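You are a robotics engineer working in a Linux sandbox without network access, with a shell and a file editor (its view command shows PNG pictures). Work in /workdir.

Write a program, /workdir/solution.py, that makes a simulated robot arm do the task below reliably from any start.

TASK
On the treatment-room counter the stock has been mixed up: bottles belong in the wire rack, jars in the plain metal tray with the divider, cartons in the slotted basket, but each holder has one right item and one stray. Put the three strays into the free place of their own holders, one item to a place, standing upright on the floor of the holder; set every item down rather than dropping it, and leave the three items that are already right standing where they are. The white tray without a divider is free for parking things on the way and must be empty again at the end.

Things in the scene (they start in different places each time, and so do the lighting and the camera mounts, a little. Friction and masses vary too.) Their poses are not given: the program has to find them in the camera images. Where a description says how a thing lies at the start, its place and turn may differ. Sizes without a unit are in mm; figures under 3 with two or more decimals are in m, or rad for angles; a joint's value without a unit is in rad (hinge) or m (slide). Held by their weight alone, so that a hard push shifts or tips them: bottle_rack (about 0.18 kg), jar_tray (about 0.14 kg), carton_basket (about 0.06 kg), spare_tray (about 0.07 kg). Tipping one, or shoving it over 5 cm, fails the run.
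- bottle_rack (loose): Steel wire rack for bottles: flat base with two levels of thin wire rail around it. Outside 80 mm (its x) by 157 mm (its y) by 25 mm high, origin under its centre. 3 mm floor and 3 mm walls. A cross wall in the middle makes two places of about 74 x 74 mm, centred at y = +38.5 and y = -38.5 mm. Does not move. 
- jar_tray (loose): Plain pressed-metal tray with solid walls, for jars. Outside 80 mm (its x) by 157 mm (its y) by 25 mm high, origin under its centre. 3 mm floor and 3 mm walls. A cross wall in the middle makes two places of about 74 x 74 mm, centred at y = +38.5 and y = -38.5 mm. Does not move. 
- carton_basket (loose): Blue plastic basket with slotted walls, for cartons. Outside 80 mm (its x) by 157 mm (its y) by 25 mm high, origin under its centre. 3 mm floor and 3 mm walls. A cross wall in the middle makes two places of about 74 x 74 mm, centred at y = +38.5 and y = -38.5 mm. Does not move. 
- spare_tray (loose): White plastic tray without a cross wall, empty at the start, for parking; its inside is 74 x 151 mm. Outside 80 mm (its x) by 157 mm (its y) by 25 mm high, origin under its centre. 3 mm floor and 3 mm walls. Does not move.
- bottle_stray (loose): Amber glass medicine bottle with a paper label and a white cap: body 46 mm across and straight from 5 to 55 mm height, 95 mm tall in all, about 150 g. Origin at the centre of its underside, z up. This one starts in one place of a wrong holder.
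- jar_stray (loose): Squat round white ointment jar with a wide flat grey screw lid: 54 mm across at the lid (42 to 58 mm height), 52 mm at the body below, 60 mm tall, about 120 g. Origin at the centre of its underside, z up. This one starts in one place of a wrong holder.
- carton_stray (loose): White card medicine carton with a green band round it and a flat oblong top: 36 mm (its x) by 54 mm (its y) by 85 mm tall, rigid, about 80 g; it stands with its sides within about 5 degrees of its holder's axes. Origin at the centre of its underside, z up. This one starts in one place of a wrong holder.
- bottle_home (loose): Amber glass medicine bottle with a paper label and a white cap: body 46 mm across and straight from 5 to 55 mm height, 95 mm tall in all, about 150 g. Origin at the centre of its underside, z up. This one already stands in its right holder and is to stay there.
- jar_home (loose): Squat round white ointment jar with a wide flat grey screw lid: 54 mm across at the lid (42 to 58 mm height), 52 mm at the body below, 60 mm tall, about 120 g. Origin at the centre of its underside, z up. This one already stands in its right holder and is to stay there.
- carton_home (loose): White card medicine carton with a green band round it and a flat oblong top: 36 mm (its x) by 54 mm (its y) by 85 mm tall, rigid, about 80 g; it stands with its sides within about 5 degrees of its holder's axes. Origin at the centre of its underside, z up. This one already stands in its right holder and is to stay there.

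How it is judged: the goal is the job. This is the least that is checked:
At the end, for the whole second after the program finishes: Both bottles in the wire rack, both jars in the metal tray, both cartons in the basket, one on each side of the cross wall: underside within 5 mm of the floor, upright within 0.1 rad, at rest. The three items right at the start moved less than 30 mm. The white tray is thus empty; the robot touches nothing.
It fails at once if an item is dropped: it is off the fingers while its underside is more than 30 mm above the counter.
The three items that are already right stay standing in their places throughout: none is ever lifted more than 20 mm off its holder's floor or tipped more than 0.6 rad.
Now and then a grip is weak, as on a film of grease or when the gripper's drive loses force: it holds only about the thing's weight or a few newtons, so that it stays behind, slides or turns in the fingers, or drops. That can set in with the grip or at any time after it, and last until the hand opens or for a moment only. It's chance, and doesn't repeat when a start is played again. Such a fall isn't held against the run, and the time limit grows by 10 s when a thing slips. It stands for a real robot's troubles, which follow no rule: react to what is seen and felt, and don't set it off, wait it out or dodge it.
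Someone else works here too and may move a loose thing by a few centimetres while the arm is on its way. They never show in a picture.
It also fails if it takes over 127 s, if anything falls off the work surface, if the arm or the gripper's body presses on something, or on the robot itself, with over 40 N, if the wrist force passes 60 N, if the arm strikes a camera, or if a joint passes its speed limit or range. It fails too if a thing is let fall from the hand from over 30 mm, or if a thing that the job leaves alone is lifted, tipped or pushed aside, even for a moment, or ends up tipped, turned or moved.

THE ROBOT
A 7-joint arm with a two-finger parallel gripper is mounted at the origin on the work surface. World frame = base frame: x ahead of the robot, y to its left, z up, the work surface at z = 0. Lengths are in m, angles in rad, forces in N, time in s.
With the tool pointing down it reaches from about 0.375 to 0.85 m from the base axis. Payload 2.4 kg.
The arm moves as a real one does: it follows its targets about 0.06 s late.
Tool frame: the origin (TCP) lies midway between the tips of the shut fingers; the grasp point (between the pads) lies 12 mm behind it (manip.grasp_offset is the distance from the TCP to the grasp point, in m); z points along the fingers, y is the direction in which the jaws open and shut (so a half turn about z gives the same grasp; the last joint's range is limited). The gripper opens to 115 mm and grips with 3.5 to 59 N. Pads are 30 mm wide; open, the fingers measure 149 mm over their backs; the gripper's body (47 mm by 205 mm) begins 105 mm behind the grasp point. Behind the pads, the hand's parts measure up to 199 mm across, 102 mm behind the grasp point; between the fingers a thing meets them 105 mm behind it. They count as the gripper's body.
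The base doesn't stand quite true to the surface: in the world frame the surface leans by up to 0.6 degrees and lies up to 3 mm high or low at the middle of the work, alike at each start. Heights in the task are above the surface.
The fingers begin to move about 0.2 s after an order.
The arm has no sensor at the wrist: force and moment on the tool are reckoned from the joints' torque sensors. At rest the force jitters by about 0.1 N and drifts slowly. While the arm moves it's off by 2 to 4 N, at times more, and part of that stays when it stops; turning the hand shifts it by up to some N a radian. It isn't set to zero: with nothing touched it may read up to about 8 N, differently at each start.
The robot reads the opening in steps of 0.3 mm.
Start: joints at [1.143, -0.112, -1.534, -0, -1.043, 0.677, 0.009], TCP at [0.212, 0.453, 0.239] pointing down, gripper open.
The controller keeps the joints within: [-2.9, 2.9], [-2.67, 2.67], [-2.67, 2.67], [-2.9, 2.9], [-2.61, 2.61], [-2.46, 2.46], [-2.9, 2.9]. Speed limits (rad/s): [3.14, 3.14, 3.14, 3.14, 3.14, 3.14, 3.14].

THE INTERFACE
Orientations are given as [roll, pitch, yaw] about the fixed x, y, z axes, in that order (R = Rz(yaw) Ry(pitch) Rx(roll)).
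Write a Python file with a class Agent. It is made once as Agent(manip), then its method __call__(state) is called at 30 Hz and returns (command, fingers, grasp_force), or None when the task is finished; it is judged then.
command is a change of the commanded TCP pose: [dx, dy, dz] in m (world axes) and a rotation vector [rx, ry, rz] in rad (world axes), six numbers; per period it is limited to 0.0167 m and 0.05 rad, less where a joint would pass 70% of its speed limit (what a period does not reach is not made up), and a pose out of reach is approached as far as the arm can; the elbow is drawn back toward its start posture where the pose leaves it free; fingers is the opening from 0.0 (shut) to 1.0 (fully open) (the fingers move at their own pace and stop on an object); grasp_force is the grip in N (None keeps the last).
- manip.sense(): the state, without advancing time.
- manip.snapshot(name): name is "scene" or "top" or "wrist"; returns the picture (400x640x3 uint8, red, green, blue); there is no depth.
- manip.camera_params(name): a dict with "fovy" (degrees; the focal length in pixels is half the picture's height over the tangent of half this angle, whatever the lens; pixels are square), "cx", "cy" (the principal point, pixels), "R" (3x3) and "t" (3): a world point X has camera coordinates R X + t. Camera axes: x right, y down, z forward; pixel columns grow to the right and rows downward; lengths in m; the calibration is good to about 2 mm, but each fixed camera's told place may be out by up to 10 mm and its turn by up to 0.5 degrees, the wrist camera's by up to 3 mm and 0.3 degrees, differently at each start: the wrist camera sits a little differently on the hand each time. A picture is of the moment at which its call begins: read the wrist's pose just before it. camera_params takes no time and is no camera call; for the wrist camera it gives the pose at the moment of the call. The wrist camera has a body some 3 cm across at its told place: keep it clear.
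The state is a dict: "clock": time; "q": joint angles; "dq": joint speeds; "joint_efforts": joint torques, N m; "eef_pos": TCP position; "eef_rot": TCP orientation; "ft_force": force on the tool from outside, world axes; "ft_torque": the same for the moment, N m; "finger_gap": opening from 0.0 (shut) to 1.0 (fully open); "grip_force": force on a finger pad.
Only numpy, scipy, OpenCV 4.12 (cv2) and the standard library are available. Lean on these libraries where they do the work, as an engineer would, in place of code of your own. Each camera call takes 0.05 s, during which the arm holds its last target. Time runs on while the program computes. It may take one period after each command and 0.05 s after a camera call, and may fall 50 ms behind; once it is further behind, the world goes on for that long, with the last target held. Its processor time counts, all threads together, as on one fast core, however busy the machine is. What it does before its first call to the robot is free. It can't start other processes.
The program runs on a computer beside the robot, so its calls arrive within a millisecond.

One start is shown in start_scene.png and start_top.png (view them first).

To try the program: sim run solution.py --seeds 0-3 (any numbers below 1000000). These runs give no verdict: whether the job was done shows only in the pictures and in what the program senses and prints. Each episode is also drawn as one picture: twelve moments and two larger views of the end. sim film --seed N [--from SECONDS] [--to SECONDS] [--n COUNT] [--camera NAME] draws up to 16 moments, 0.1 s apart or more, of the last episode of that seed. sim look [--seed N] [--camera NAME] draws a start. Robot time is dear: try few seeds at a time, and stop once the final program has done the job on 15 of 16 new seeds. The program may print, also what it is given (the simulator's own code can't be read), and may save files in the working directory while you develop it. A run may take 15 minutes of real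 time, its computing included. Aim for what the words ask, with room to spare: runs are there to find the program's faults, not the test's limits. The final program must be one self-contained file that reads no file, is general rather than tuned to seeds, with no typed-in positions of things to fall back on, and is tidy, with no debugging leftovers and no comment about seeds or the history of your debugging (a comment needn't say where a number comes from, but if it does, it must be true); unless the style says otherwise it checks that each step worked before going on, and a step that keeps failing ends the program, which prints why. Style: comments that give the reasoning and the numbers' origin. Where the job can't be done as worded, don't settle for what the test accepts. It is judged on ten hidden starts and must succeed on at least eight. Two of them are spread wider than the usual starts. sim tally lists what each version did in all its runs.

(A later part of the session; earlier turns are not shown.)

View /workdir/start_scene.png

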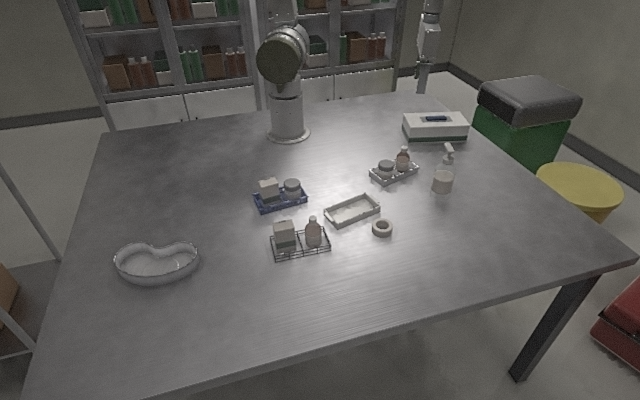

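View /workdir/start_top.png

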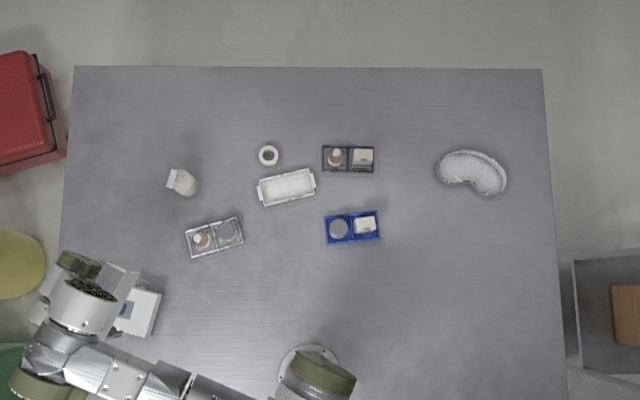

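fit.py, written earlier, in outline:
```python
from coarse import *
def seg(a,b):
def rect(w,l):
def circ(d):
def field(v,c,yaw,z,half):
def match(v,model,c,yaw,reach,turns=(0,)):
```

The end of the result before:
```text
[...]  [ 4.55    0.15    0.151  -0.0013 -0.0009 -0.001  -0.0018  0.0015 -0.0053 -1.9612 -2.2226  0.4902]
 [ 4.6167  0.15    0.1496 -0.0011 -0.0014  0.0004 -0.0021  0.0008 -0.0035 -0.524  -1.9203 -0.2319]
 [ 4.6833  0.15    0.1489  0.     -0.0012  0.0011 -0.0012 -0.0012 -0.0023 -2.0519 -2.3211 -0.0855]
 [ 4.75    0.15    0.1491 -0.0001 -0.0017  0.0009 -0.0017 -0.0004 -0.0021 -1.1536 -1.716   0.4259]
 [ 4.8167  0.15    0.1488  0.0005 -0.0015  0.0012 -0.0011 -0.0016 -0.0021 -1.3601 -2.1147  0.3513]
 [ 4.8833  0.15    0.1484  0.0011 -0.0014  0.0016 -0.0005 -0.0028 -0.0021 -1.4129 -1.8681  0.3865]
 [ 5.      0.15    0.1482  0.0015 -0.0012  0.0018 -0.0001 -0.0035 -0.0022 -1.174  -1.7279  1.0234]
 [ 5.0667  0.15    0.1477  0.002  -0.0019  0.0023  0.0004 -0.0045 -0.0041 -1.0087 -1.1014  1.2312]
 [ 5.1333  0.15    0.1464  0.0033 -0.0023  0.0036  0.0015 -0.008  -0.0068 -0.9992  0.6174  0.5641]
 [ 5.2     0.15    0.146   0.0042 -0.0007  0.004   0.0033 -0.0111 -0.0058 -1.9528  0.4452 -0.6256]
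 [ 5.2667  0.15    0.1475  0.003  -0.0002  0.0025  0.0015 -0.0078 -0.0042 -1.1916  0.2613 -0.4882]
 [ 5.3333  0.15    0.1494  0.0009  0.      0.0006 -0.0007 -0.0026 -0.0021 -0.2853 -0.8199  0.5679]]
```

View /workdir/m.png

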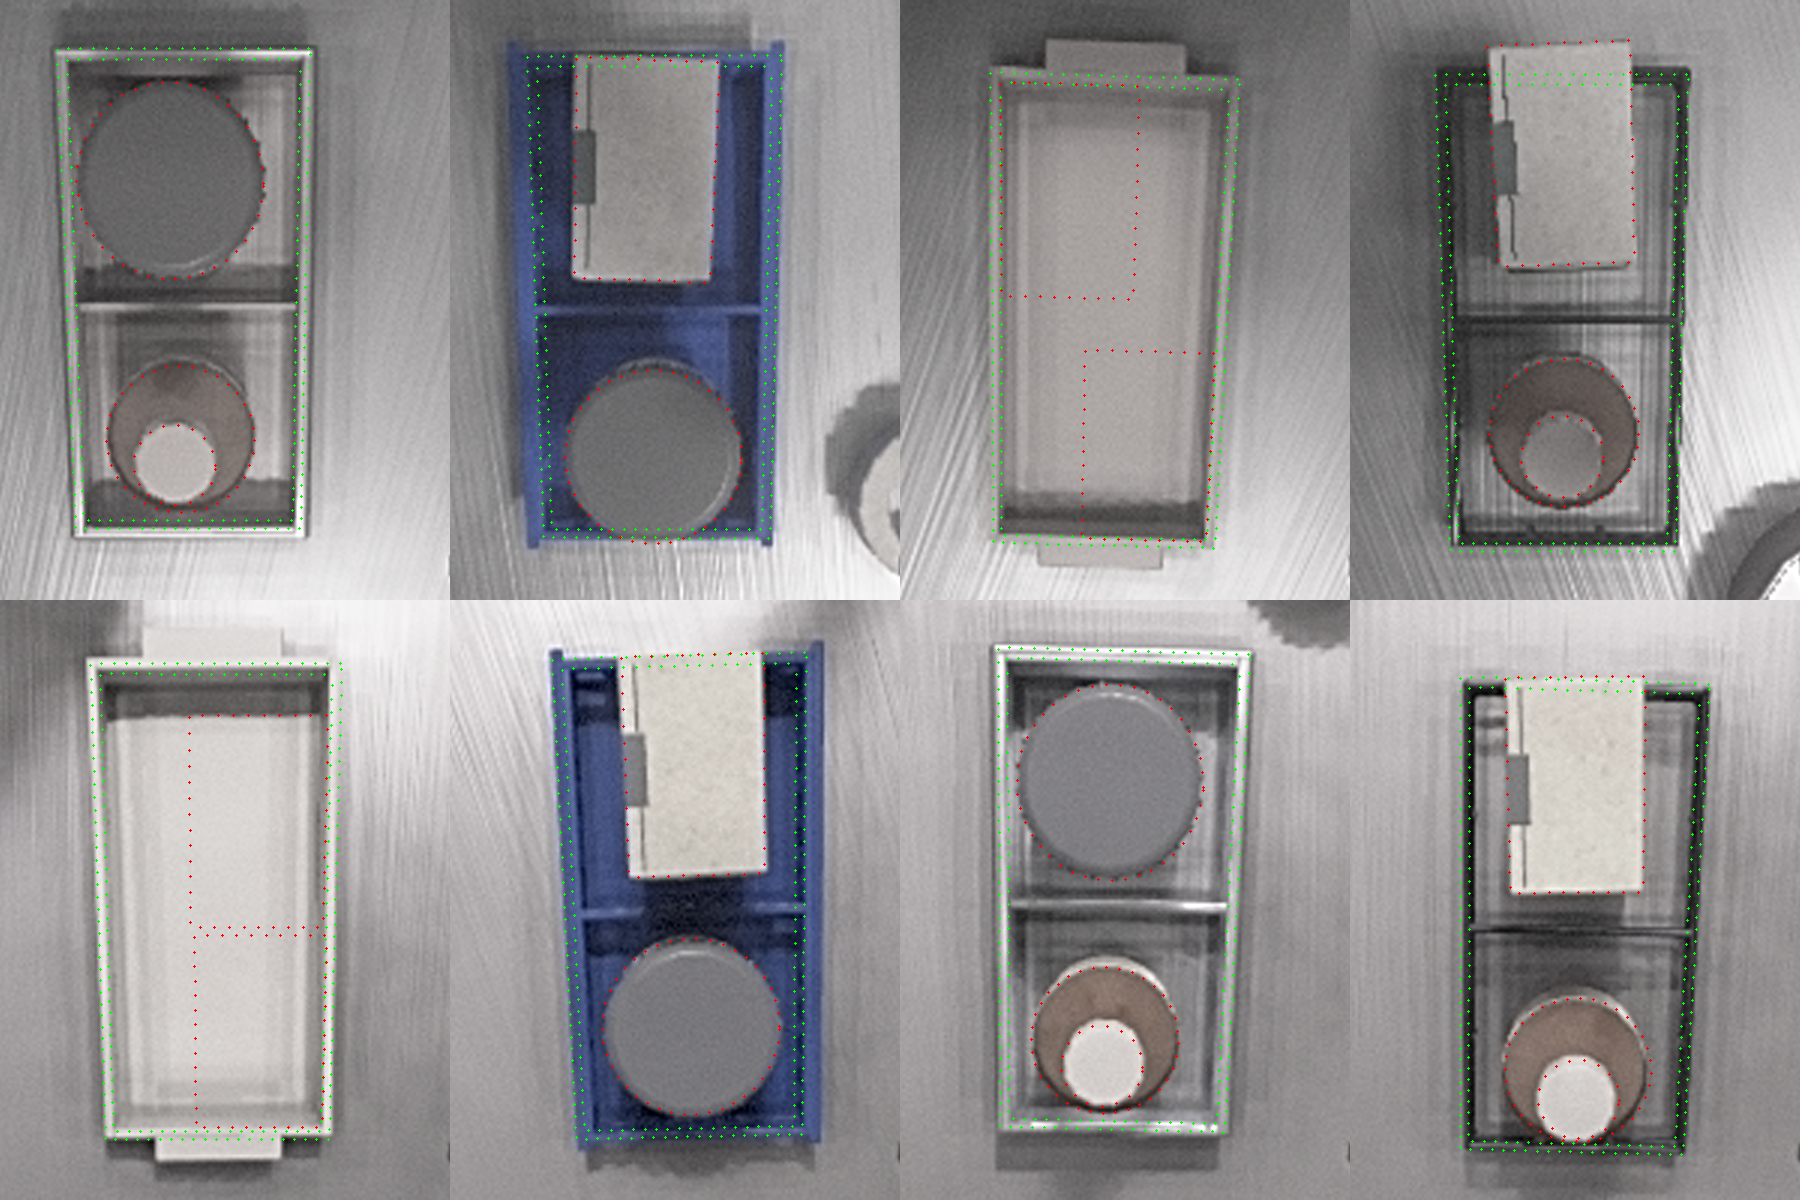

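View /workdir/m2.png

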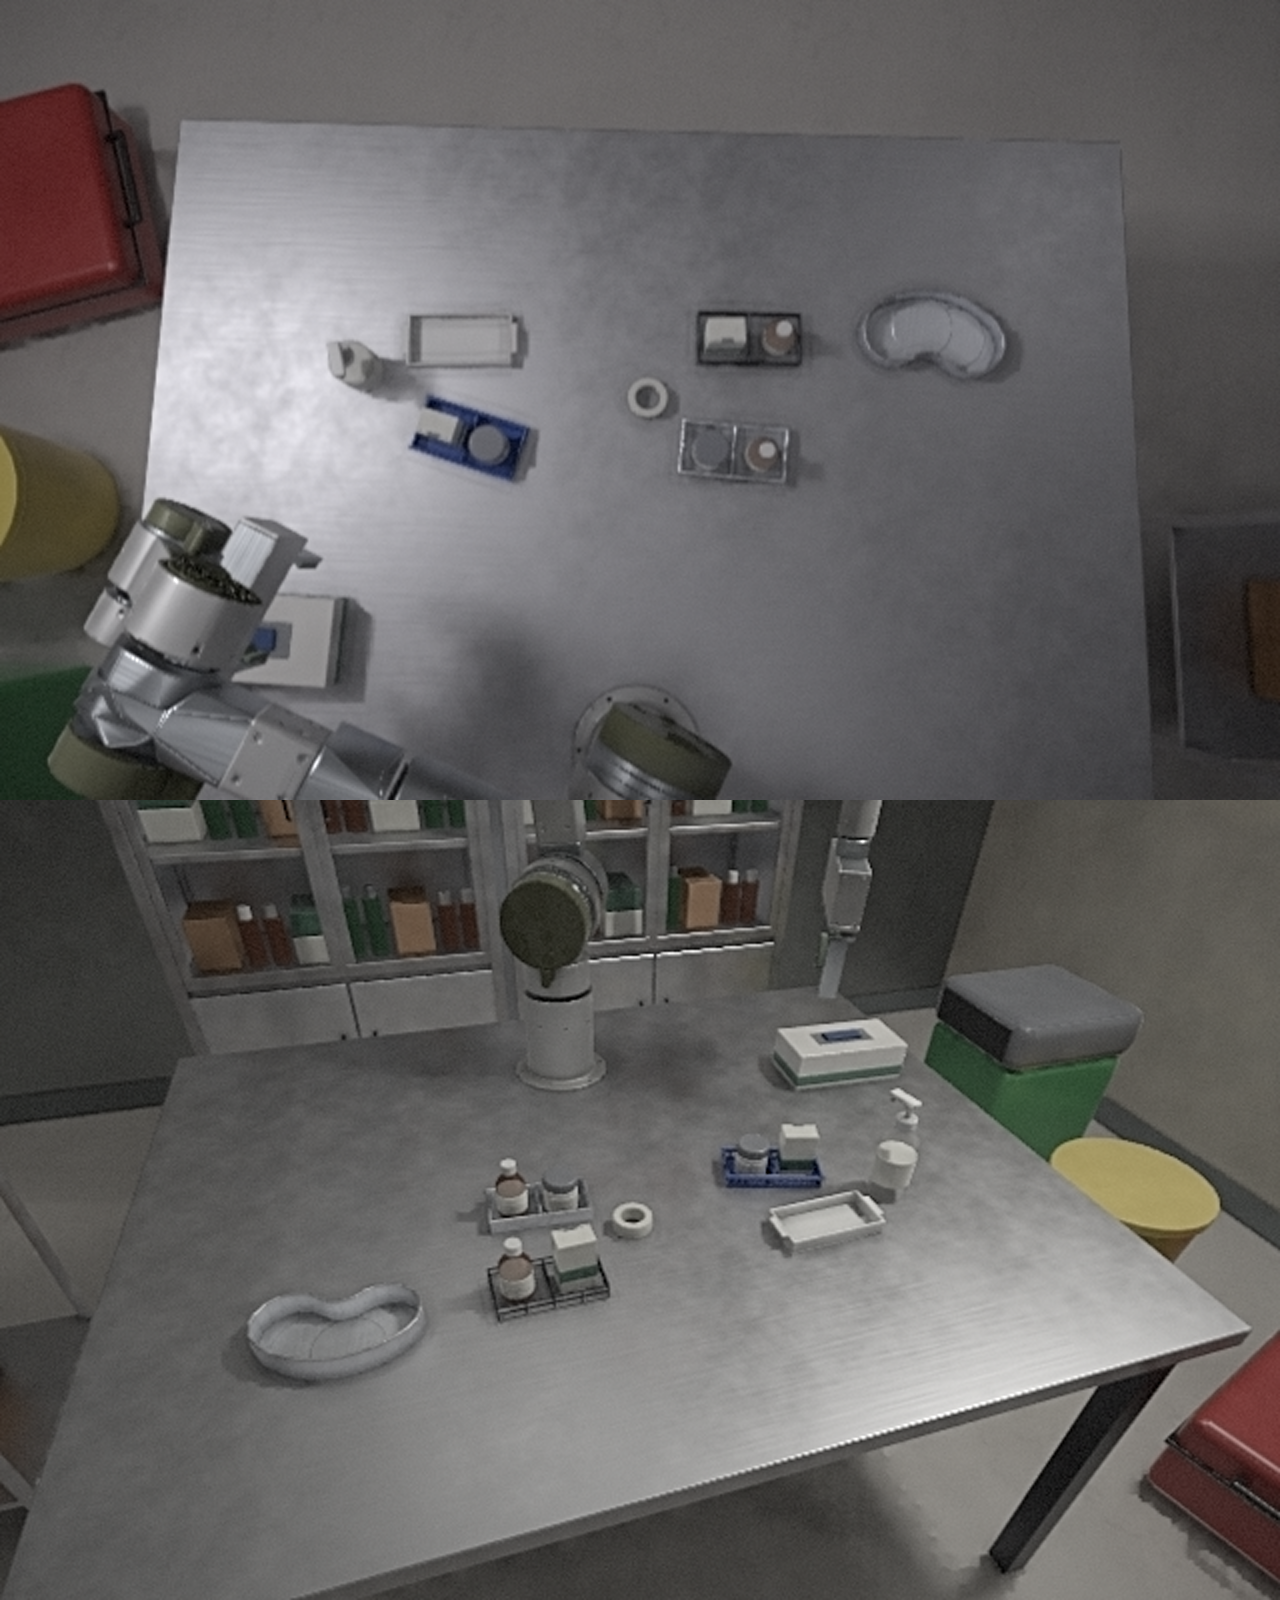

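```bash
cd /workdir; cat > t.py <<'E'
from fit import *
rec,log=pickle.load(open('data/s1.pkl','rb'))
a,b=View(rec[0][3],rec[0][1]),View(rec[1][3],rec[1][1])
P=lambda v:v.K@np.c_[v.R,v.t]
for p,q in [((337,352),(905,298)),((648,397),(632,414)),((783,328),(514,443))]:
    X=cv2.triangulatePoints(P(a),P(b),np.array(p)/2.,np.array(q)/2.); print(X[:3,0]/X[3])
for i,j in((0,3),(1,3)):
    rec,log=pickle.load(open(f'data/s{i}.pkl','rb')); n,p,st,im,o=rec[j]; v=View(im,p)
    for w in range(74,92,2): print(w,[round(match(v,[(.025,rect(w/1000,l/1000))],o[1],o[2],.02,np.radians(np.arange(-4,4.1,1)))[0],2) for l in range(151,163,2)])
rec,log=pickle.load(open('data/s1.pkl','rb'))
cv2.imwrite('m.png',np.vstack([cv2.resize(rec[2][3][...,::-1],None,fx=2,fy=2,interpolation=cv2.INTER_CUBIC),cv2.resize(rec[-1][3][60:260,200:520,::-1],None,fx=4,fy=4,interpolation=cv2.INTER_CUBIC)]))
E
python3 t.py
```

View /workdir/m.png

```text
[0.5317 0.4302 0.1697]
[0.5057 0.0048 0.0148]
[ 0.6017 -0.1882  0.0857]
74 [0.69, 0.68, 0.78, 0.77, 0.78, 0.77]
76 [0.66, 0.66, 0.77, 0.76, 0.77, 0.76]
78 [0.5, 0.5, 0.6, 0.6, 0.61, 0.6]
80 [0.68, 0.68, 0.79, 0.78, 0.8, 0.79]
82 [0.63, 0.62, 0.73, 0.73, 0.74, 0.73]
84 [0.6, 0.6, 0.69, 0.68, 0.7, 0.69]
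86 [0.67, 0.66, 0.75, 0.74, 0.76, 0.75]
88 [0.62, 0.62, 0.72, 0.72, 0.74, 0.74]
90 [0.6, 0.6, 0.7, 0.7, 0.72, 0.72]
74 [0.74, 0.76, 0.78, 0.73, 0.72, 0.67]
76 [0.71, 0.74, 0.77, 0.72, 0.71, 0.66]
78 [0.65, 0.67, 0.7, 0.65, 0.66, 0.61]
80 [0.74, 0.77, 0.81, 0.76, 0.74, 0.7]
82 [0.69, 0.73, 0.77, 0.72, 0.71, 0.67]
84 [0.59, 0.62, 0.66, 0.63, 0.62, 0.57]
86 [0.73, 0.76, 0.8, 0.77, 0.76, 0.72]
88 [0.66, 0.7, 0.74, 0.7, 0.69, 0.66]
90 [0.52, 0.55, 0.59, 0.55, 0.55, 0.51]
```

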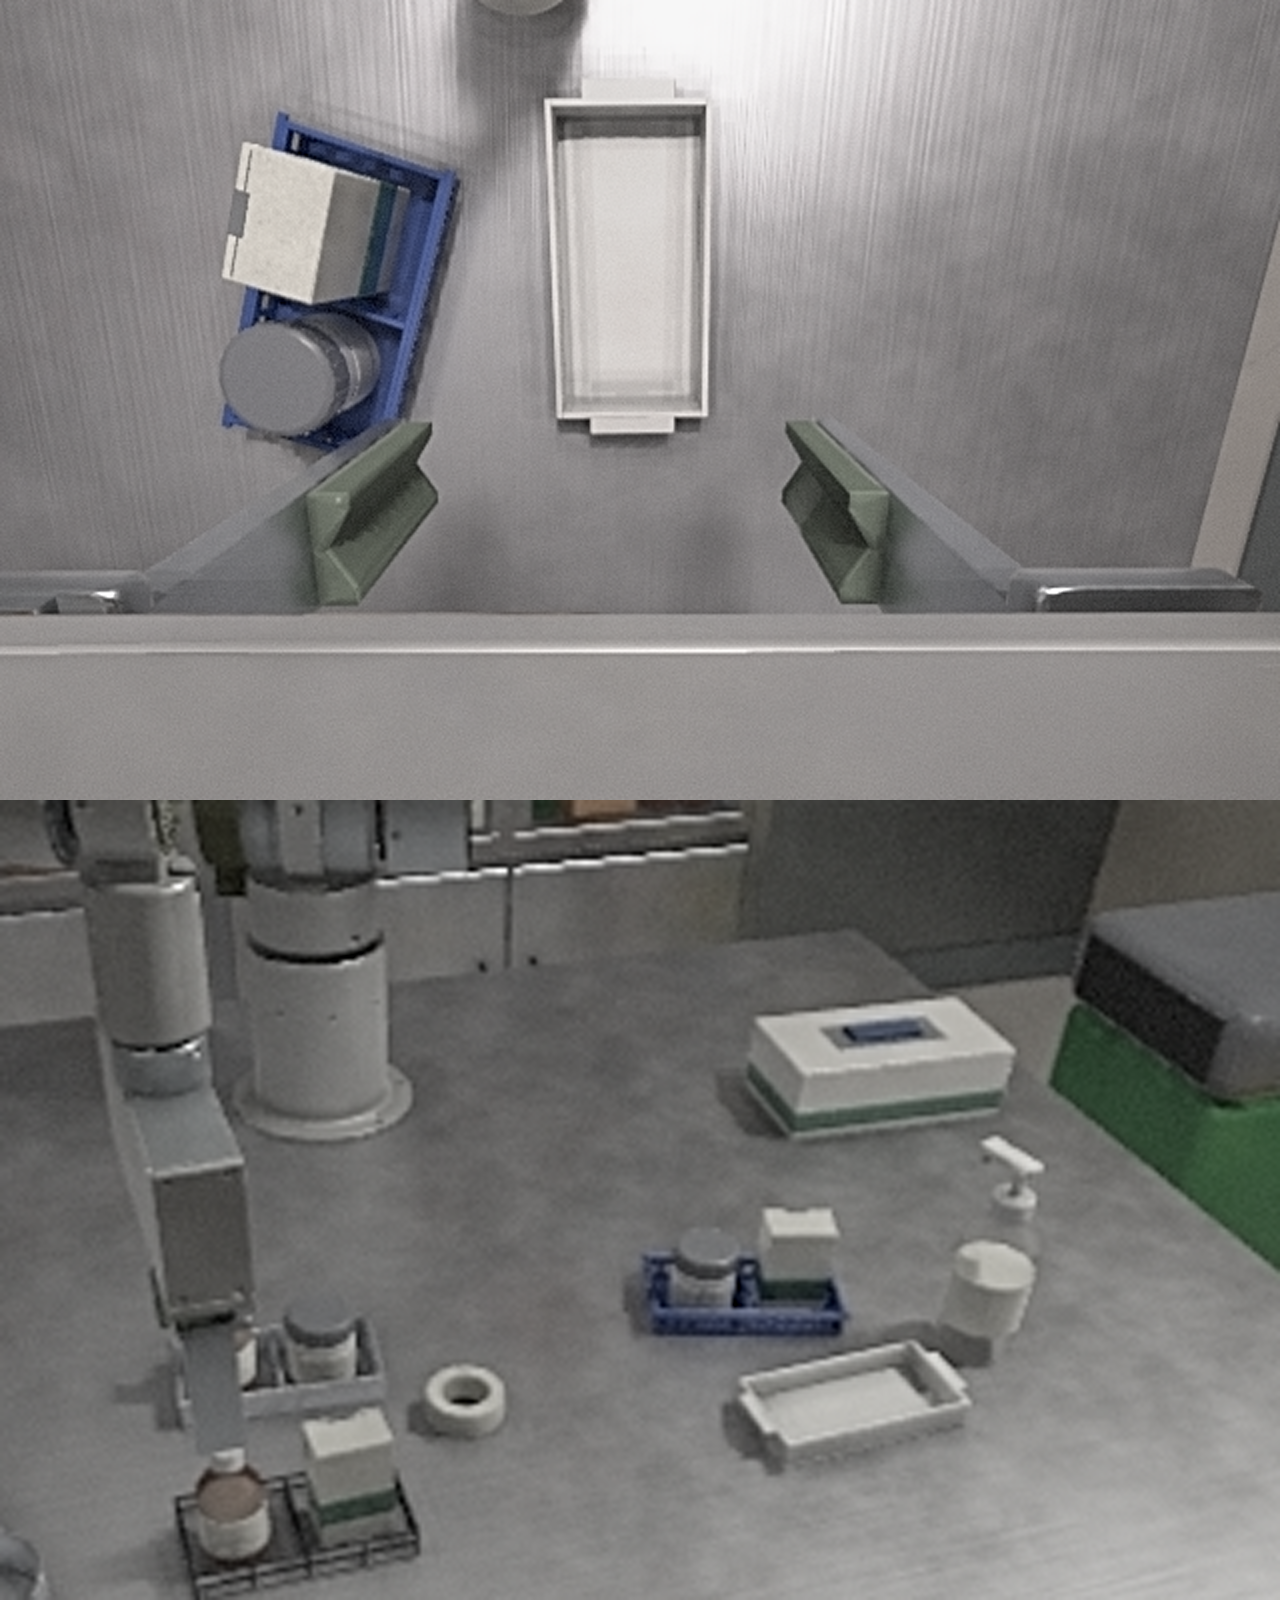

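```bash
cd /workdir; cat > solution.py <<'E'
import numpy as np
import cv2
from scipy.spatial.transform import Rotation

RATE = 30
FLOOR, RIM, PLACE_Y = 0.003, 0.025, 0.0385
OPENING = 0.115
CAMERA_SIDE = 0.07
GRASP_Z, CARRY_Z, TRAVEL_Z = 0.036, 0.15, 0.20
GRIP = 30.0
WIDTH = {"bottle": 0.046, "jar": 0.054, "carton": 0.036}
RES = 0.001


class GiveUp(Exception):
    pass


def rot2(a):
    return np.array([[np.cos(a), -np.sin(a)], [np.sin(a), np.cos(a)]])


def unit(a):
    return np.array([np.cos(a), np.sin(a)])


def wrap(a, period=2 * np.pi):
    return (a + period / 2) % period - period / 2


def down(yaw):
    return Rotation.from_euler("xyz", [np.pi, 0, yaw])


def line(a, b):
    a, b = np.array(a, float), np.array(b, float)
    n = int(np.linalg.norm(b - a) / RES)
    points = a + (b - a) * ((np.arange(n) + 0.5) / n)[:, None]
    return np.c_[points, np.full(n, np.arctan2(*(b - a)[::-1]) + np.pi / 2)]


def rectangle(w, l):
    c = np.array([[1, 1], [-1, 1], [-1, -1], [1, -1], [1, 1]]) * [w / 2, l / 2]
    return np.vstack([line(a, b) for a, b in zip(c, c[1:])])


def circle(d):
    a = np.linspace(0, 2 * np.pi, int(np.pi * d / RES), endpoint=False)
    return np.c_[d / 2 * np.cos(a), d / 2 * np.sin(a), a]


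WALLS = [rectangle(0.080, 0.157), rectangle(0.074, 0.151)]
CROSS = [line((-0.037, y), (0.037, y)) for y in (-0.0015, 0.0015)]
RIMS = {None: [(RIM, np.vstack(WALLS))],
        "spare": [(RIM, np.vstack(WALLS))],
        "bottle": [(RIM, np.vstack(WALLS + CROSS))],
        "jar": [(RIM, np.vstack(WALLS + CROSS))],
        "carton": [(RIM, np.vstack([rectangle(0.086, 0.157), WALLS[1]] + CROSS))]}
TOPS = {"jar": [(0.058, circle(0.054))],
        "bottle": [(0.095, circle(0.022)), (0.055, circle(0.046))],
        "carton": [(0.085, rectangle(0.036, 0.054))]}
PLAIN = {"jar": (0.016, 0.016), "bottle": (0.005, 0.005), "carton": (0.009, 0.022)}


class View:
    def __init__(self, image, params):
        self.image = image
        self.log = np.log(image.astype(np.float32) + 20)
        f = image.shape[0] / 2 / np.tan(np.radians(params["fovy"]) / 2)
        self.K = np.array([[f, 0, params["cx"]], [0, f, params["cy"]], [0, 0, 1]])
        self.R, self.t = np.array(params["R"]), np.array(params["t"])

    def project(self, points):
        c = (np.asarray(points) @ self.R.T + self.t) @ self.K.T
        return c[..., :2] / c[..., 2:]

    def plan(self, xy, yaw, z, half, res=RES):
        n = np.round(np.array(half) / res).astype(int)
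        A = np.zeros((3, 3))
        A[:2, :2] = rot2(yaw) * res
        A[:, 2] = np.r_[xy - rot2(yaw) @ (n * res), z]
        H = self.R @ A
        H[:, 2] += self.t
        return cv2.warpPerspective(self.log, self.K @ H, tuple(2 * n + 1),
                                   flags=cv2.INTER_LINEAR | cv2.WARP_INVERSE_MAP,
                                   borderMode=cv2.BORDER_REPLICATE)

    def edges(self, xy, yaw, z, half):
        P = self.plan(xy, yaw, z, half)
        gx, gy = cv2.Sobel(P, -1, 1, 0, scale=1 / 8), cv2.Sobel(P, -1, 0, 1, scale=1 / 8)
        xx, yy, xy = (cv2.transform(a, np.ones((1, 3)) / 3) for a in (gx * gx, gy * gy, gx * gy))
        norm = xx + yy + 0.04 ** 2
        return cv2.merge([(xx - yy) / norm, 2 * xy / norm])

    def match(self, model, xy, yaw, reach, turns=(0.0,), base=0.0):
        extent = np.max([np.abs(o[:, :2] @ rot2(t).T).max(0) for _, o in model for t in turns], 0)
        m, r = np.ceil(extent / RES).astype(int) + 1, int(round(reach / RES))
        fields = [self.edges(xy, yaw, base + z, (m + r) * RES) for z, _ in model]
        best = (-1.0, xy, yaw)
        for t in turns:
            scores = 0
            for field, (_, o) in zip(fields, model):
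                T = np.zeros((2 * m[1] + 1, 2 * m[0] + 1, 2), np.float32)
                i, j = (np.round(o[:, :2] @ rot2(t).T / RES).astype(int) + m).T
                np.add.at(T, (j, i), unit(2 * (o[:, 2] + t)).T / len(o))
                scores = scores + cv2.matchTemplate(field, T, cv2.TM_CCORR) / len(model)
            _, score, _, at = cv2.minMaxLoc(scores)
            if score > best[0]:
                best = (score, xy + rot2(yaw) @ (np.array(at) - r) * RES, yaw + t)
        return best

    def item(self, kind, xy, yaw, reach, base=FLOOR):
        turns = np.radians(np.arange(-12, 13, 2)) if kind == "carton" else (0.0,)
        score, xy, yaw = self.match(TOPS[kind], xy, yaw, reach, turns, base)
        inside = self.edges(xy, yaw, base + TOPS[kind][0][0], PLAIN[kind])
        return score - np.linalg.norm(inside, axis=2).mean(), xy, yaw

    def blueness(self, xy, yaw):
        P = self.plan(xy, yaw, RIM, (0.04, 0.078), 0.002)
        return np.mean(P[..., 2] - P[..., 0] > 0.3)

    def rims(self):
        res, middle, found = 0.003, np.array([0.55, 0.0]), []
        for yaw in np.radians(np.arange(-90, 90, 4)):
            P = self.plan(middle, yaw, RIM, (0.51, 0.51), res)
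            gx, gy = (cv2.blur(cv2.transform(np.abs(cv2.Sobel(P, -1, *d, scale=1 / 8)), np.ones((1, 3)) / 3), k)
                      for d, k in (((1, 0), (3, 1)), ((0, 1), (1, 3))))
            e = (gx - gy) / (gx + gy + 0.03)
            sides = np.sqrt(np.maximum(cv2.blur(e, (1, 49)), 0))
            ends = np.sqrt(np.maximum(cv2.blur(-e, (23, 1)), 0))
            score = (np.roll(sides, 13, 1) + np.roll(sides, -13, 1) + np.roll(ends, 26, 0) + np.roll(ends, -26, 0)) / 4
            for r, c in zip(*np.nonzero((score == cv2.dilate(score, np.ones((9, 9)))) & (score > 0.4))):
                xy = middle + rot2(yaw) @ ((np.array([c, r]) - len(P) // 2) * res)
                if 0.33 < np.hypot(*xy) < 0.88 and xy[0] > 0.25:
                    found.append((score[r, c], xy, yaw))
        kept, boxes = [], []
        for _, xy, yaw in sorted(found, key=lambda f: -f[0]):
            box = (tuple(xy * 1000), (70, 147), np.degrees(yaw))
            if all(cv2.rotatedRectangleIntersection(box, b)[0] == cv2.INTERSECT_NONE for b in boxes):
                kept.append((xy, yaw))
                boxes.append(box)
        return kept


class Holder:
    def __init__(self, xy, yaw):
        self.xy, self.yaw = xy, yaw
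        self.kind = None
        self.items = {}

    def place(self, side):
        return self.xy + rot2(self.yaw) @ [0, side * PLACE_Y]


class Agent:
    def __init__(self, manip):
        cv2.setNumThreads(1)
        self.manip = manip
        self.fingers = 1.0
        self.script = self.run()

    def __call__(self, state):
        self.state = state
        try:
            return next(self.script, None)
        except GiveUp as why:
            print("Stopped:", why)
            return None

    def note(self, *a):
        pass

    @property
    def tcp(self):
        return np.array(self.state["eef_pos"])

    @property
    def gap(self):
        return self.state["finger_gap"] * OPENING

    @property
    def force(self):
        return np.array(self.state["ft_force"])

    def see(self, camera="wrist"):
        params = self.manip.camera_params(camera)
        return View(self.manip.snapshot(camera), params)

    def step(self, p, R, gain=0.08):
        p_then, R_then = self.trail[-3]
        R_now = Rotation.from_euler("xyz", self.state["eef_rot"])
        error = np.r_[p_then - self.tcp, (R_then * R_now.inv()).as_rotvec()]
        p_last, R_last = self.trail[-1]
        self.trail = self.trail[-2:] + [(p, R)]
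        yield np.r_[p - p_last, (R * R_last.inv()).as_rotvec()] + gain * error, self.fingers, GRIP

    def wait(self, seconds, gain=0.08):
        for _ in range(int(seconds * RATE)):
            yield from self.step(*self.trail[-1], gain)

    def move(self, p, yaw=None, speed=0.4, stop=None):
        p0, R0 = self.trail[-1]
        turn = 0.0 if yaw is None else yaw - self.yaw
        distance = np.linalg.norm(p - p0)
        n = int(RATE * max(0.3, 1.875 * distance / speed, 1.875 * abs(turn) / 1.4, np.sqrt(5.8 * distance / 1.0)))
        yaw0 = self.yaw
        for u in np.arange(1, n + 1) / n:
            s = u ** 3 * (10 - 15 * u + 6 * u * u)
            self.yaw = yaw0 + s * turn
            yield from self.step(p0 + s * (p - p0), down(self.yaw))
            if stop and stop():
                return False
        return True

    def rise(self, z, **k):
        return (yield from self.move(np.r_[self.trail[-1][0][:2], z], **k))

    def settle(self):
        for i in range(30):
            yield from self.step(*self.trail[-1], 0.12)
            if i >= 5 and np.linalg.norm(self.tcp - self.trail[-1][0]) < 0.0012:
                return

    def hand_yaw(self, xy, axis, period=np.pi, near=None):
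        centre = np.arctan2(xy[1], xy[0]) - np.pi
        options = [y for y in axis + period * np.arange(-4, 5) if abs(y - centre) < 2.75]
        near = self.yaw if near is None else near
        return min(options, key=lambda y: abs(y - near)) if options else None

    def track(self, holder, view, reach=0.05):
        _, xy, yaw = view.match(RIMS[holder.kind], holder.xy, holder.yaw, reach, np.radians(np.arange(-20, 21, 2)))
        score, xy, yaw = view.match(RIMS[holder.kind], xy, yaw, 0.004, np.radians(np.arange(-1.5, 1.6, 0.5)))
        self.note("track", holder.kind, round(score, 2), xy, "shift", xy - holder.xy, round(yaw - holder.yaw, 3))
        holder.xy, holder.yaw = xy, yaw
        return score

    def inspect(self, holder, yaw=None):
        if yaw is None:
            yaw = self.hand_yaw(holder.xy, holder.yaw + np.pi / 2)
        yield from self.move(np.r_[holder.xy + CAMERA_SIDE * unit(yaw), TRAVEL_Z], yaw)
        yield from self.wait(0.2)
        view = self.see()
        self.track(holder, view)
        holder.items = {}
        for side in ((0,) if holder.kind == "spare" else (1, -1)):
            fits = {k: view.item(k, holder.place(side), holder.yaw, 0.018) for k in TOPS}
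            kind = max(fits, key=lambda k: fits[k][0])
            self.note("  ", side, {k: round(float(f[0]), 2) for k, f in fits.items()}, rot2(-holder.yaw) @ (fits[kind][1] - holder.place(side)))
            if fits[kind][0] > 0.42:
                holder.items[side] = (kind,) + fits[kind][1:]
        return view

    def survey(self):
        holders = [Holder(*r) for r in self.see("top").rims()[:4]]
        holders.sort(key=lambda h: -h.xy[1])
        for h in holders:
            view = yield from self.inspect(h)
            h.blue = view.blueness(h.xy, h.yaw)
        basket = max(holders, key=lambda h: h.blue)
        kinds = lambda h: {i[0] for i in h.items.values()}
        basket.kind = "carton"
        stray = (kinds(basket) - {"carton"}).pop()
        for h in holders:
            if h is not basket:
                h.kind = "spare" if not h.items else stray if stray in kinds(h) else ({"jar", "bottle"} - {stray}).pop()
        self.holders = {h.kind: h for h in holders}

    def transfer(self, kind, source, side, target, to):
        self.note("transfer", kind, source.kind, target.kind)
        yaw_to = self.hand_yaw(target.place(to), target.yaw + to * np.pi / 2, 2 * np.pi) if to else None
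        yaw = self.hand_yaw(source.xy, source.yaw + np.pi / 2, near=yaw_to)
        self.fingers = (WIDTH[kind] + 0.03) / OPENING
        yield from self.inspect(source, yaw)
        _, xy, item_yaw = source.items[side]
        yaw += wrap(item_yaw + np.pi / 2 - yaw, np.pi)
        yield from self.move(np.r_[xy, 0.12], yaw)
        yield from self.settle()
        view = self.see()
        score, xy2, _ = view.item(kind, xy, item_yaw, 0.05)
        self.note("close", round(score, 2), xy2 - xy)
        yield from self.move(np.r_[xy2, GRASP_Z], speed=0.15)
        yield from self.settle()
        self.see()
        self.fingers = 0.0
        yield from self.wait(1.0, 0)
        self.note("gap", self.gap, self.state["grip_force"], self.force)
        held = self.gap
        self.see()
        yield from self.rise(CARRY_Z, speed=0.25)
        self.see()
        self.note("gap", self.gap, self.state["grip_force"], self.force)
        yaw = self.hand_yaw(target.place(to), target.yaw + np.pi / 2)
        yield from self.move(np.r_[target.place(to), CARRY_Z], yaw, 0.3)
        yield from self.wait(0.2)
        self.note("gap", self.gap, self.state["grip_force"], self.force)
        if self.gap < held - 0.01:
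            self.see("top"), self.see("scene"), self.see()
            raise GiveUp("lost")
        self.track(target, self.see())
        yaw = self.hand_yaw(target.place(to), target.yaw + np.pi / 2)
        yield from self.move(np.r_[target.place(to), CARRY_Z], yaw, 0.3)
        yield from self.rise(0.075, speed=0.2)
        yield from self.settle()
        self.track(target, self.see(), 0.03)
        forces = []
        p = np.r_[target.place(to), 0.075]
        while p[2] > GRASP_Z - 0.008:
            p = p - [0, 0, 0.02 / RATE]
            yield from self.step(p, down(self.yaw), 0.05 if p[2] > GRASP_Z + 0.008 else 0)
            forces.append(self.force[2])
            if len(forces) > 10 and forces[-1] - np.median(forces) > 7:
                break
        self.note("touch", self.tcp, p[2], np.round(forces[::-1][:12], 1))
        self.fingers = (WIDTH[kind] + 0.024) / OPENING
        yield from self.wait(0.7, 0)
        yield from self.rise(TRAVEL_Z)

    def run(self):
        start = (self.tcp, Rotation.from_euler("xyz", self.state["eef_rot"]))
        self.yaw = start[1].as_euler("xyz")[2]
        self.trail = [(self.tcp, down(self.yaw))] * 3
        yield from self.survey()
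        H = self.holders
        where = {i[0]: (h, s) for h in H.values() for s, i in h.items.items() if i[0] != h.kind}
        free = where["jar"]
        yield from self.transfer("jar", *free, H["spare"], 0)
        where["jar"] = (H["spare"], 0)
        for _ in range(3):
            kind = free[0].kind
            yield from self.transfer(kind, *where[kind], *free)
            free = where[kind]
        for k in WIDTH:
            yield from self.inspect(H[k])
E
cat > devtail.py <<'E'


import pickle as _pk, time as _time, builtins as _b
np.set_printoptions(precision=4, suppress=True, linewidth=200)
_Base = Agent
class Agent(_Base):
    def __init__(s, m):
        s.rec = []; s.logs = []; s.id = None
        super().__init__(m)
    def note(s, *a):
        print("%.1f" % s.state["clock"], *[round(float(x), 4) if isinstance(x, (float, np.floating)) else x for x in a])
    def see(s, camera="wrist"):
        p = s.manip.camera_params(camera); v = super().see(camera)
        if s.id is None: s.id = "%d" % int(p["fovy"] * 1e4 % 1e5); print("id", s.id)
        s.rec.append((camera, p, dict(s.state), v.image)); return v
    def __call__(s, st):
        try:
            r = super().__call__(st)
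        except Exception:
            import traceback; print(traceback.format_exc()); r = None
        s.logs.append(np.r_[st["clock"], st["eef_pos"], s.trail[-1][0], st["ft_force"], st["finger_gap"], st["grip_force"], st["q"], st["ft_torque"]])
        if r is None or (st["clock"] > 122 and not getattr(s, "saved", 0)):
            s.saved = 1
            _pk.dump((s.rec, np.array(s.logs)), open("data/r%s.pkl" % s.id, "wb"))
        return r
E
cat solution.py devtail.py > dev.py; time sim run dev.py --seeds 0-1
```

```text
seed 0: ran (65.92 s, 1.02 s of it while the program computed)
  peaks (forces smoothed over 0.04 s; joint_speed as a share of its limit): {'wrist_N': 13.36, 'joint_speed': 0.31}
  printed:
    id 35988
    2.7 track None 0.8 [0.641  0.2576] shift [-0.0099  0.0014] 0.052
    2.7    1 {'jar': 0.3, 'bottle': 0.24, 'carton': 0.41} [ 0.004 -0.013]
    2.7    -1 {'jar': 0.23, 'bottle': 0.08, 'carton': 0.14} [ 0.008 -0.004]
    4.0 track None 0.51 [0.4481 0.2095] shift [-0.0086 -0.0086] 0.0
    4.0    1 {'jar': 0.21, 'bottle': 0.25, 'carton': 0.81} [0.006 0.005]
    4.0    -1 {'jar': 0.8, 'bottle': 0.24, 'carton': 0.31} [ 0.003 -0.   ]
    5.5 track None 0.74 [ 0.4927 -0.0243] shift [-0.0038 -0.0039] 0.052
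    5.5    1 {'jar': 0.11, 'bottle': 0.69, 'carton': 0.14} [-0.001 -0.   ]
    5.5    -1 {'jar': 0.09, 'bottle': 0.16, 'carton': 0.87} [0.002 0.003]
    6.9 track None 0.85 [ 0.6767 -0.0922] shift [-0.0061  0.0035] 0.052
    6.9    1 {'jar': 0.63, 'bottle': -0.39, 'carton': 0.24} [-0.001 -0.001]
    6.9    -1 {'jar': 0.15, 'bottle': 0.73, 'carton': 0.13} [-0.001  0.001]
    6.9 transfer jar carton spare
    8.9 track carton 0.67 [0.4491 0.2097] shift [0.001  0.0002] 0.0
    8.9    1 {'jar': 0.17, 'bottle': 0.27, 'carton': 0.72} [0.005 0.005]
    8.9    -1 {'jar': 0.82, 'bottle': 0.23, 'carton': 0.29} [ 0.001 -0.001]
    9.9 close 0.67 [0.0008 0.0012]
    12.2 gap 0.0527 29.9981 [-4.3809  1.3845  0.0865]
    13.1 gap 0.0527 30.0001 [-2.7547  1.1771 -3.7332]
    14.6 gap 0.0527 30.0 [-1.8155  1.2529 -5.4157]
    14.6 track spare 0.55 [0.6416 0.2555] shift [ 0.0006 -0.0022] 0.0
    15.9 track spare 0.67 [0.6416 0.2555] shift [0. 0.] 0.0
    18.3 touch [0.6421 0.256  0.0292] 0.0277 [-2.7 -2.4 -2.5 -2.6 -2.2 -2.2 -2.1 -1.9 -2.2 -2.3 -2.7 -3.3]
    19.9 transfer carton bottle carton
    21.9 track bottle 0.75 [ 0.4921 -0.023 ] shift [-0.0006  0.0013] 0.0
    21.9    1 {'jar': 0.15, 'bottle': 0.7, 'carton': 0.07} [-0.001 -0.   ]
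    21.9    -1 {'jar': 0.16, 'bottle': 0.25, 'carton': 0.87} [0.003 0.002]
    23.0 close 0.65 [ 0.0006 -0.0013]
    25.3 gap 0.0359 5.5412 [ 0.0946  1.9711 -4.0605]
    26.2 gap 0.0356 29.9993 [ 0.5613  1.4228 -3.256 ]
    27.9 gap 0.0356 29.9994 [-4.5534  1.9412 -4.069 ]
    27.9 track carton 0.5 [0.4489 0.2106] shift [-0.0002  0.001 ] 0.0
    29.1 track carton 0.5 [0.45   0.2098] shift [ 0.0012 -0.0008] 0.0
    31.0 touch [0.4571 0.1717 0.0406] 0.0383 [ 8.2 -0.3 -3.1 -2.9 -2.9 -3.2 -3.1 -3.4 -3.3 -3.7 -3.8 -3.9]
    32.7 transfer bottle jar bottle
    34.7 track jar 0.85 [ 0.6767 -0.0922] shift [0. 0.] 0.0
    34.7    1 {'jar': 0.62, 'bottle': -0.39, 'carton': 0.24} [-0.001 -0.001]
    34.7    -1 {'jar': 0.18, 'bottle': 0.75, 'carton': 0.11} [-0.001  0.001]
    35.9 close 0.55 [0.0003 0.0009]
    39.0 gap 0.045 29.9957 [ 0.7386  1.5354 -3.9889]
    39.9 gap 0.045 29.997 [ 0.6759  3.3547 -3.5398]
    41.4 gap 0.045 29.9971 [ 0.9959  2.4459 -4.7787]
    41.4 track bottle 0.65 [ 0.494  -0.0237] shift [ 0.0019 -0.0007] 0.0
    42.6 track bottle 0.54 [ 0.4952 -0.0231] shift [0.0013 0.0006] 0.0
    44.7 touch [ 0.4834 -0.0593  0.0366] 0.0343 [ 6.2 -1.9 -4.7 -4.9 -5.1 -5.2 -5.2 -5.2 -4.8 -5.  -5.1 -4.8]
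    46.4 transfer jar spare jar
    47.9 track spare 0.84 [0.6281 0.2591] shift [-0.0136  0.0037] 0.0
    47.9    0 {'jar': 0.66, 'bottle': 0.15, 'carton': 0.14} [ 0.001 -0.003]
    49.0 close 0.57 [-0.0016  0.0023]
    51.3 gap 0.0527 29.9936 [ 0.8861  1.5556 -0.5739]
    52.2 gap 0.0527 30.0004 [-1.848   1.2742 -6.5662]
    54.8 gap 0.0527 30.0009 [ 0.0392  3.7282 -3.6992]
    54.8 track jar 0.65 [ 0.6776 -0.0925] shift [ 0.0009 -0.0003] 0.0
    56.1 track jar 0.61 [ 0.6776 -0.0925] shift [0. 0.] 0.0
    58.2 touch [ 0.6651 -0.1288  0.0349] 0.0337 [13.4 -4.  -3.9 -4.1 -4.  -4.2 -4.2 -4.3 -4.  -3.8 -3.9 -3.7]
    61.1 track bottle 0.78 [ 0.4921 -0.023 ] shift [-0.0032  0.    ] 0.0
    61.1    1 {'jar': 0.11, 'bottle': 0.7, 'carton': 0.12} [-0.    -0.001]
    61.1    -1 {'jar': 0.18, 'bottle': 0.76, 'carton': 0.08} [0.001 0.001]
    62.5 track jar 0.84 [ 0.6767 -0.0922] shift [-0.0009  0.0003] -0.009
    62.5    1 {'jar': 0.64, 'bottle': 0.21, 'carton': 0.26} [-0.001 -0.001]
    62.5    -1 {'jar': 0.62, 'bottle': 0.1, 'carton': 0.29} [-0.    -0.003]
    64.5 track carton 0.65 [0.4492 0.2087] shift [-0.0008 -0.0012] 0.0
    64.5    1 {'jar': 0.09, 'bottle': 0.09, 'carton': 0.73} [0.005 0.006]
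    64.5    -1 {'jar': 0.17, 'bottle': 0.26, 'carton': 0.93} [-0.001  0.002]
seed 1: ran (7.66 s, 0.51 s of it while the program computed)
  peaks (forces smoothed over 0.04 s; joint_speed as a share of its limit): {'wrist_N': 1.71, 'joint_speed': 0.57}
  printed:
    id 35988
    1.9 track None 0.74 [0.3941 0.2501] shift [ 0.0014 -0.0206] 0.0
    1.9    1 {'jar': 0.1, 'bottle': 0.71, 'carton': 0.15} [-0.003 -0.001]
    1.9    -1 {'jar': 0.14, 'bottle': 0.24, 'carton': 0.79} [0.    0.005]
    3.0 track None 0.42 [0.5274 0.2119] shift [ 0.0024 -0.0171] -0.026
    3.0    1 {'jar': 0.78, 'bottle': 0.17, 'carton': 0.26} [-0.    -0.002]
    3.0    -1 {'jar': -0.0, 'bottle': 0.2, 'carton': 0.82} [-0.    -0.004]
    4.8 track None 0.81 [ 0.6657 -0.0514] shift [ 0.0108 -0.0161] 0.017
    4.8    1 {'jar': 0.16, 'bottle': 0.19, 'carton': 0.42} [-0.    -0.015]
    4.8    -1 {'jar': 0.2, 'bottle': 0.05, 'carton': 0.22} [0.015 0.006]
    6.2 track None 0.82 [ 0.4754 -0.0997] shift [ 0.0006 -0.016 ] 0.0
    6.2    1 {'jar': 0.1, 'bottle': 0.73, 'carton': 0.17} [ 0.005 -0.004]
    6.2    -1 {'jar': 0.54, 'bottle': -0.24, 'carton': 0.19} [-0.004  0.004]
    Traceback (most recent call last):
      File "/workdir/dev.py", line 351, in __call__
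        r = super().__call__(st)
      File "/workdir/dev.py", line 165, in __call__
        return next(self.script, None)
      File "/workdir/dev.py", line 326, in run
        yield from self.transfer("jar", *free, H["spare"], 0)
                                               ~^^^^^^^^^
    KeyError: 'spare'
seed 0 drawn, picture: /workdir/pics/film_5_0.png
seed 1 drawn, picture: /workdir/pics/film_5_1.png
2 run

real	1m27.542s
user	0m0.033s
sys	0m0.009s
```

View /workdir/pics/film_5_0.png

```bash
cd /workdir; ls -la data; sim film --seed 0 --from 10 --to 19 --n 12 --camera wrist
```

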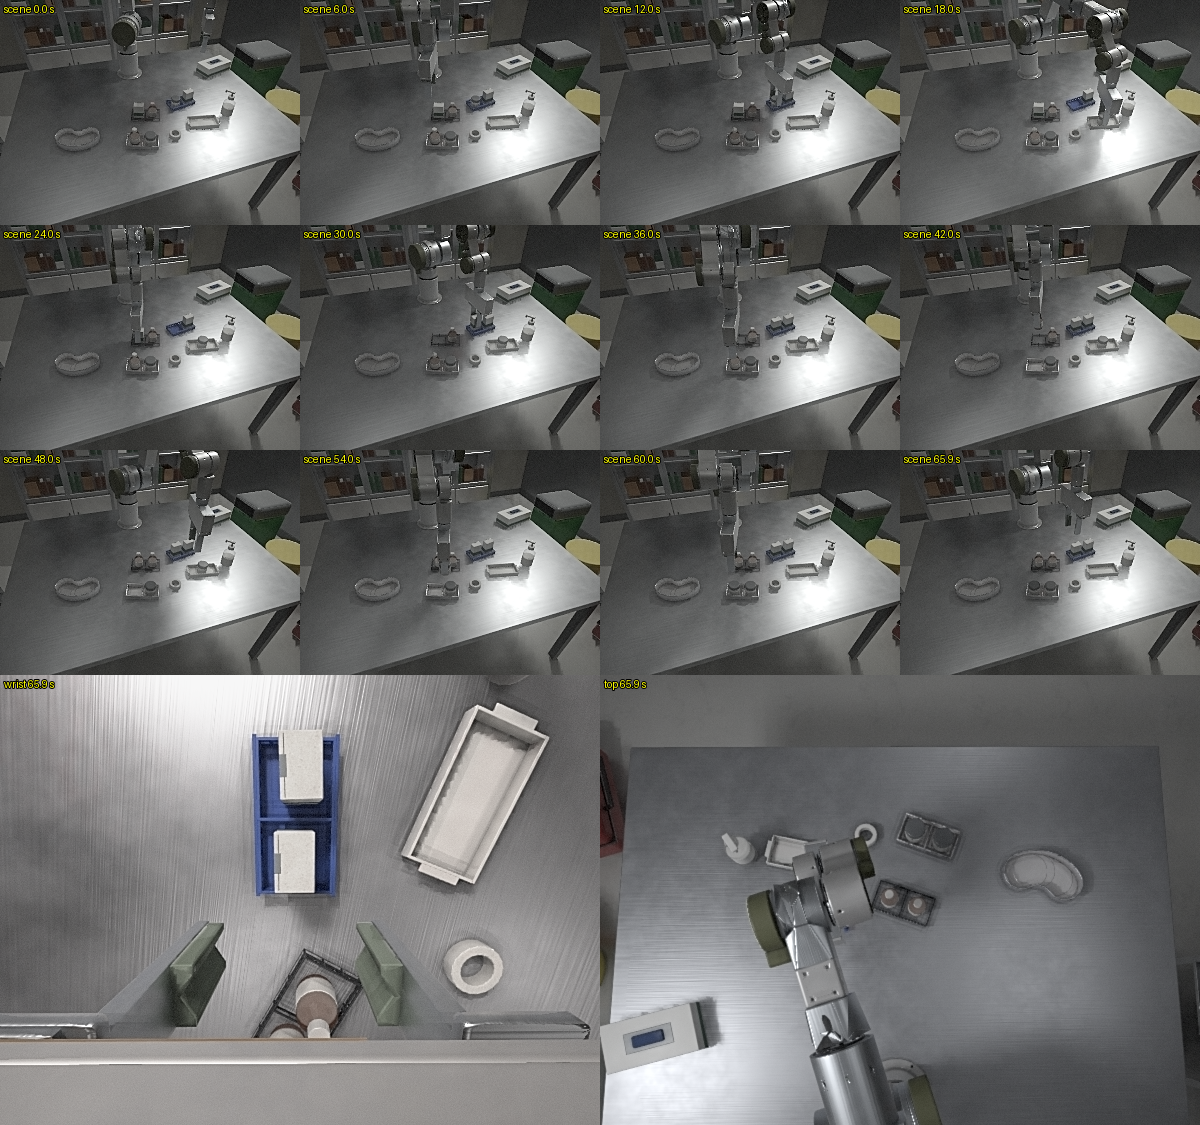

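```text
total 41724
drwxr-xr-x 2 agent agent     4096 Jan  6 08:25 .
drwxr-xr-x 5 agent agent     4096 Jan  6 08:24 ..
-rw-r--r-- 1 agent agent  2306602 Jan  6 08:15 p0.pkl
-rw-r--r-- 1 agent agent 28002764 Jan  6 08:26 r35988.pkl
-rw-r--r-- 1 agent agent  6204078 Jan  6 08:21 s0.pkl
-rw-r--r-- 1 agent agent  6196884 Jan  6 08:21 s1.pkl
picture: /workdir/pics/part_0_0.png
```

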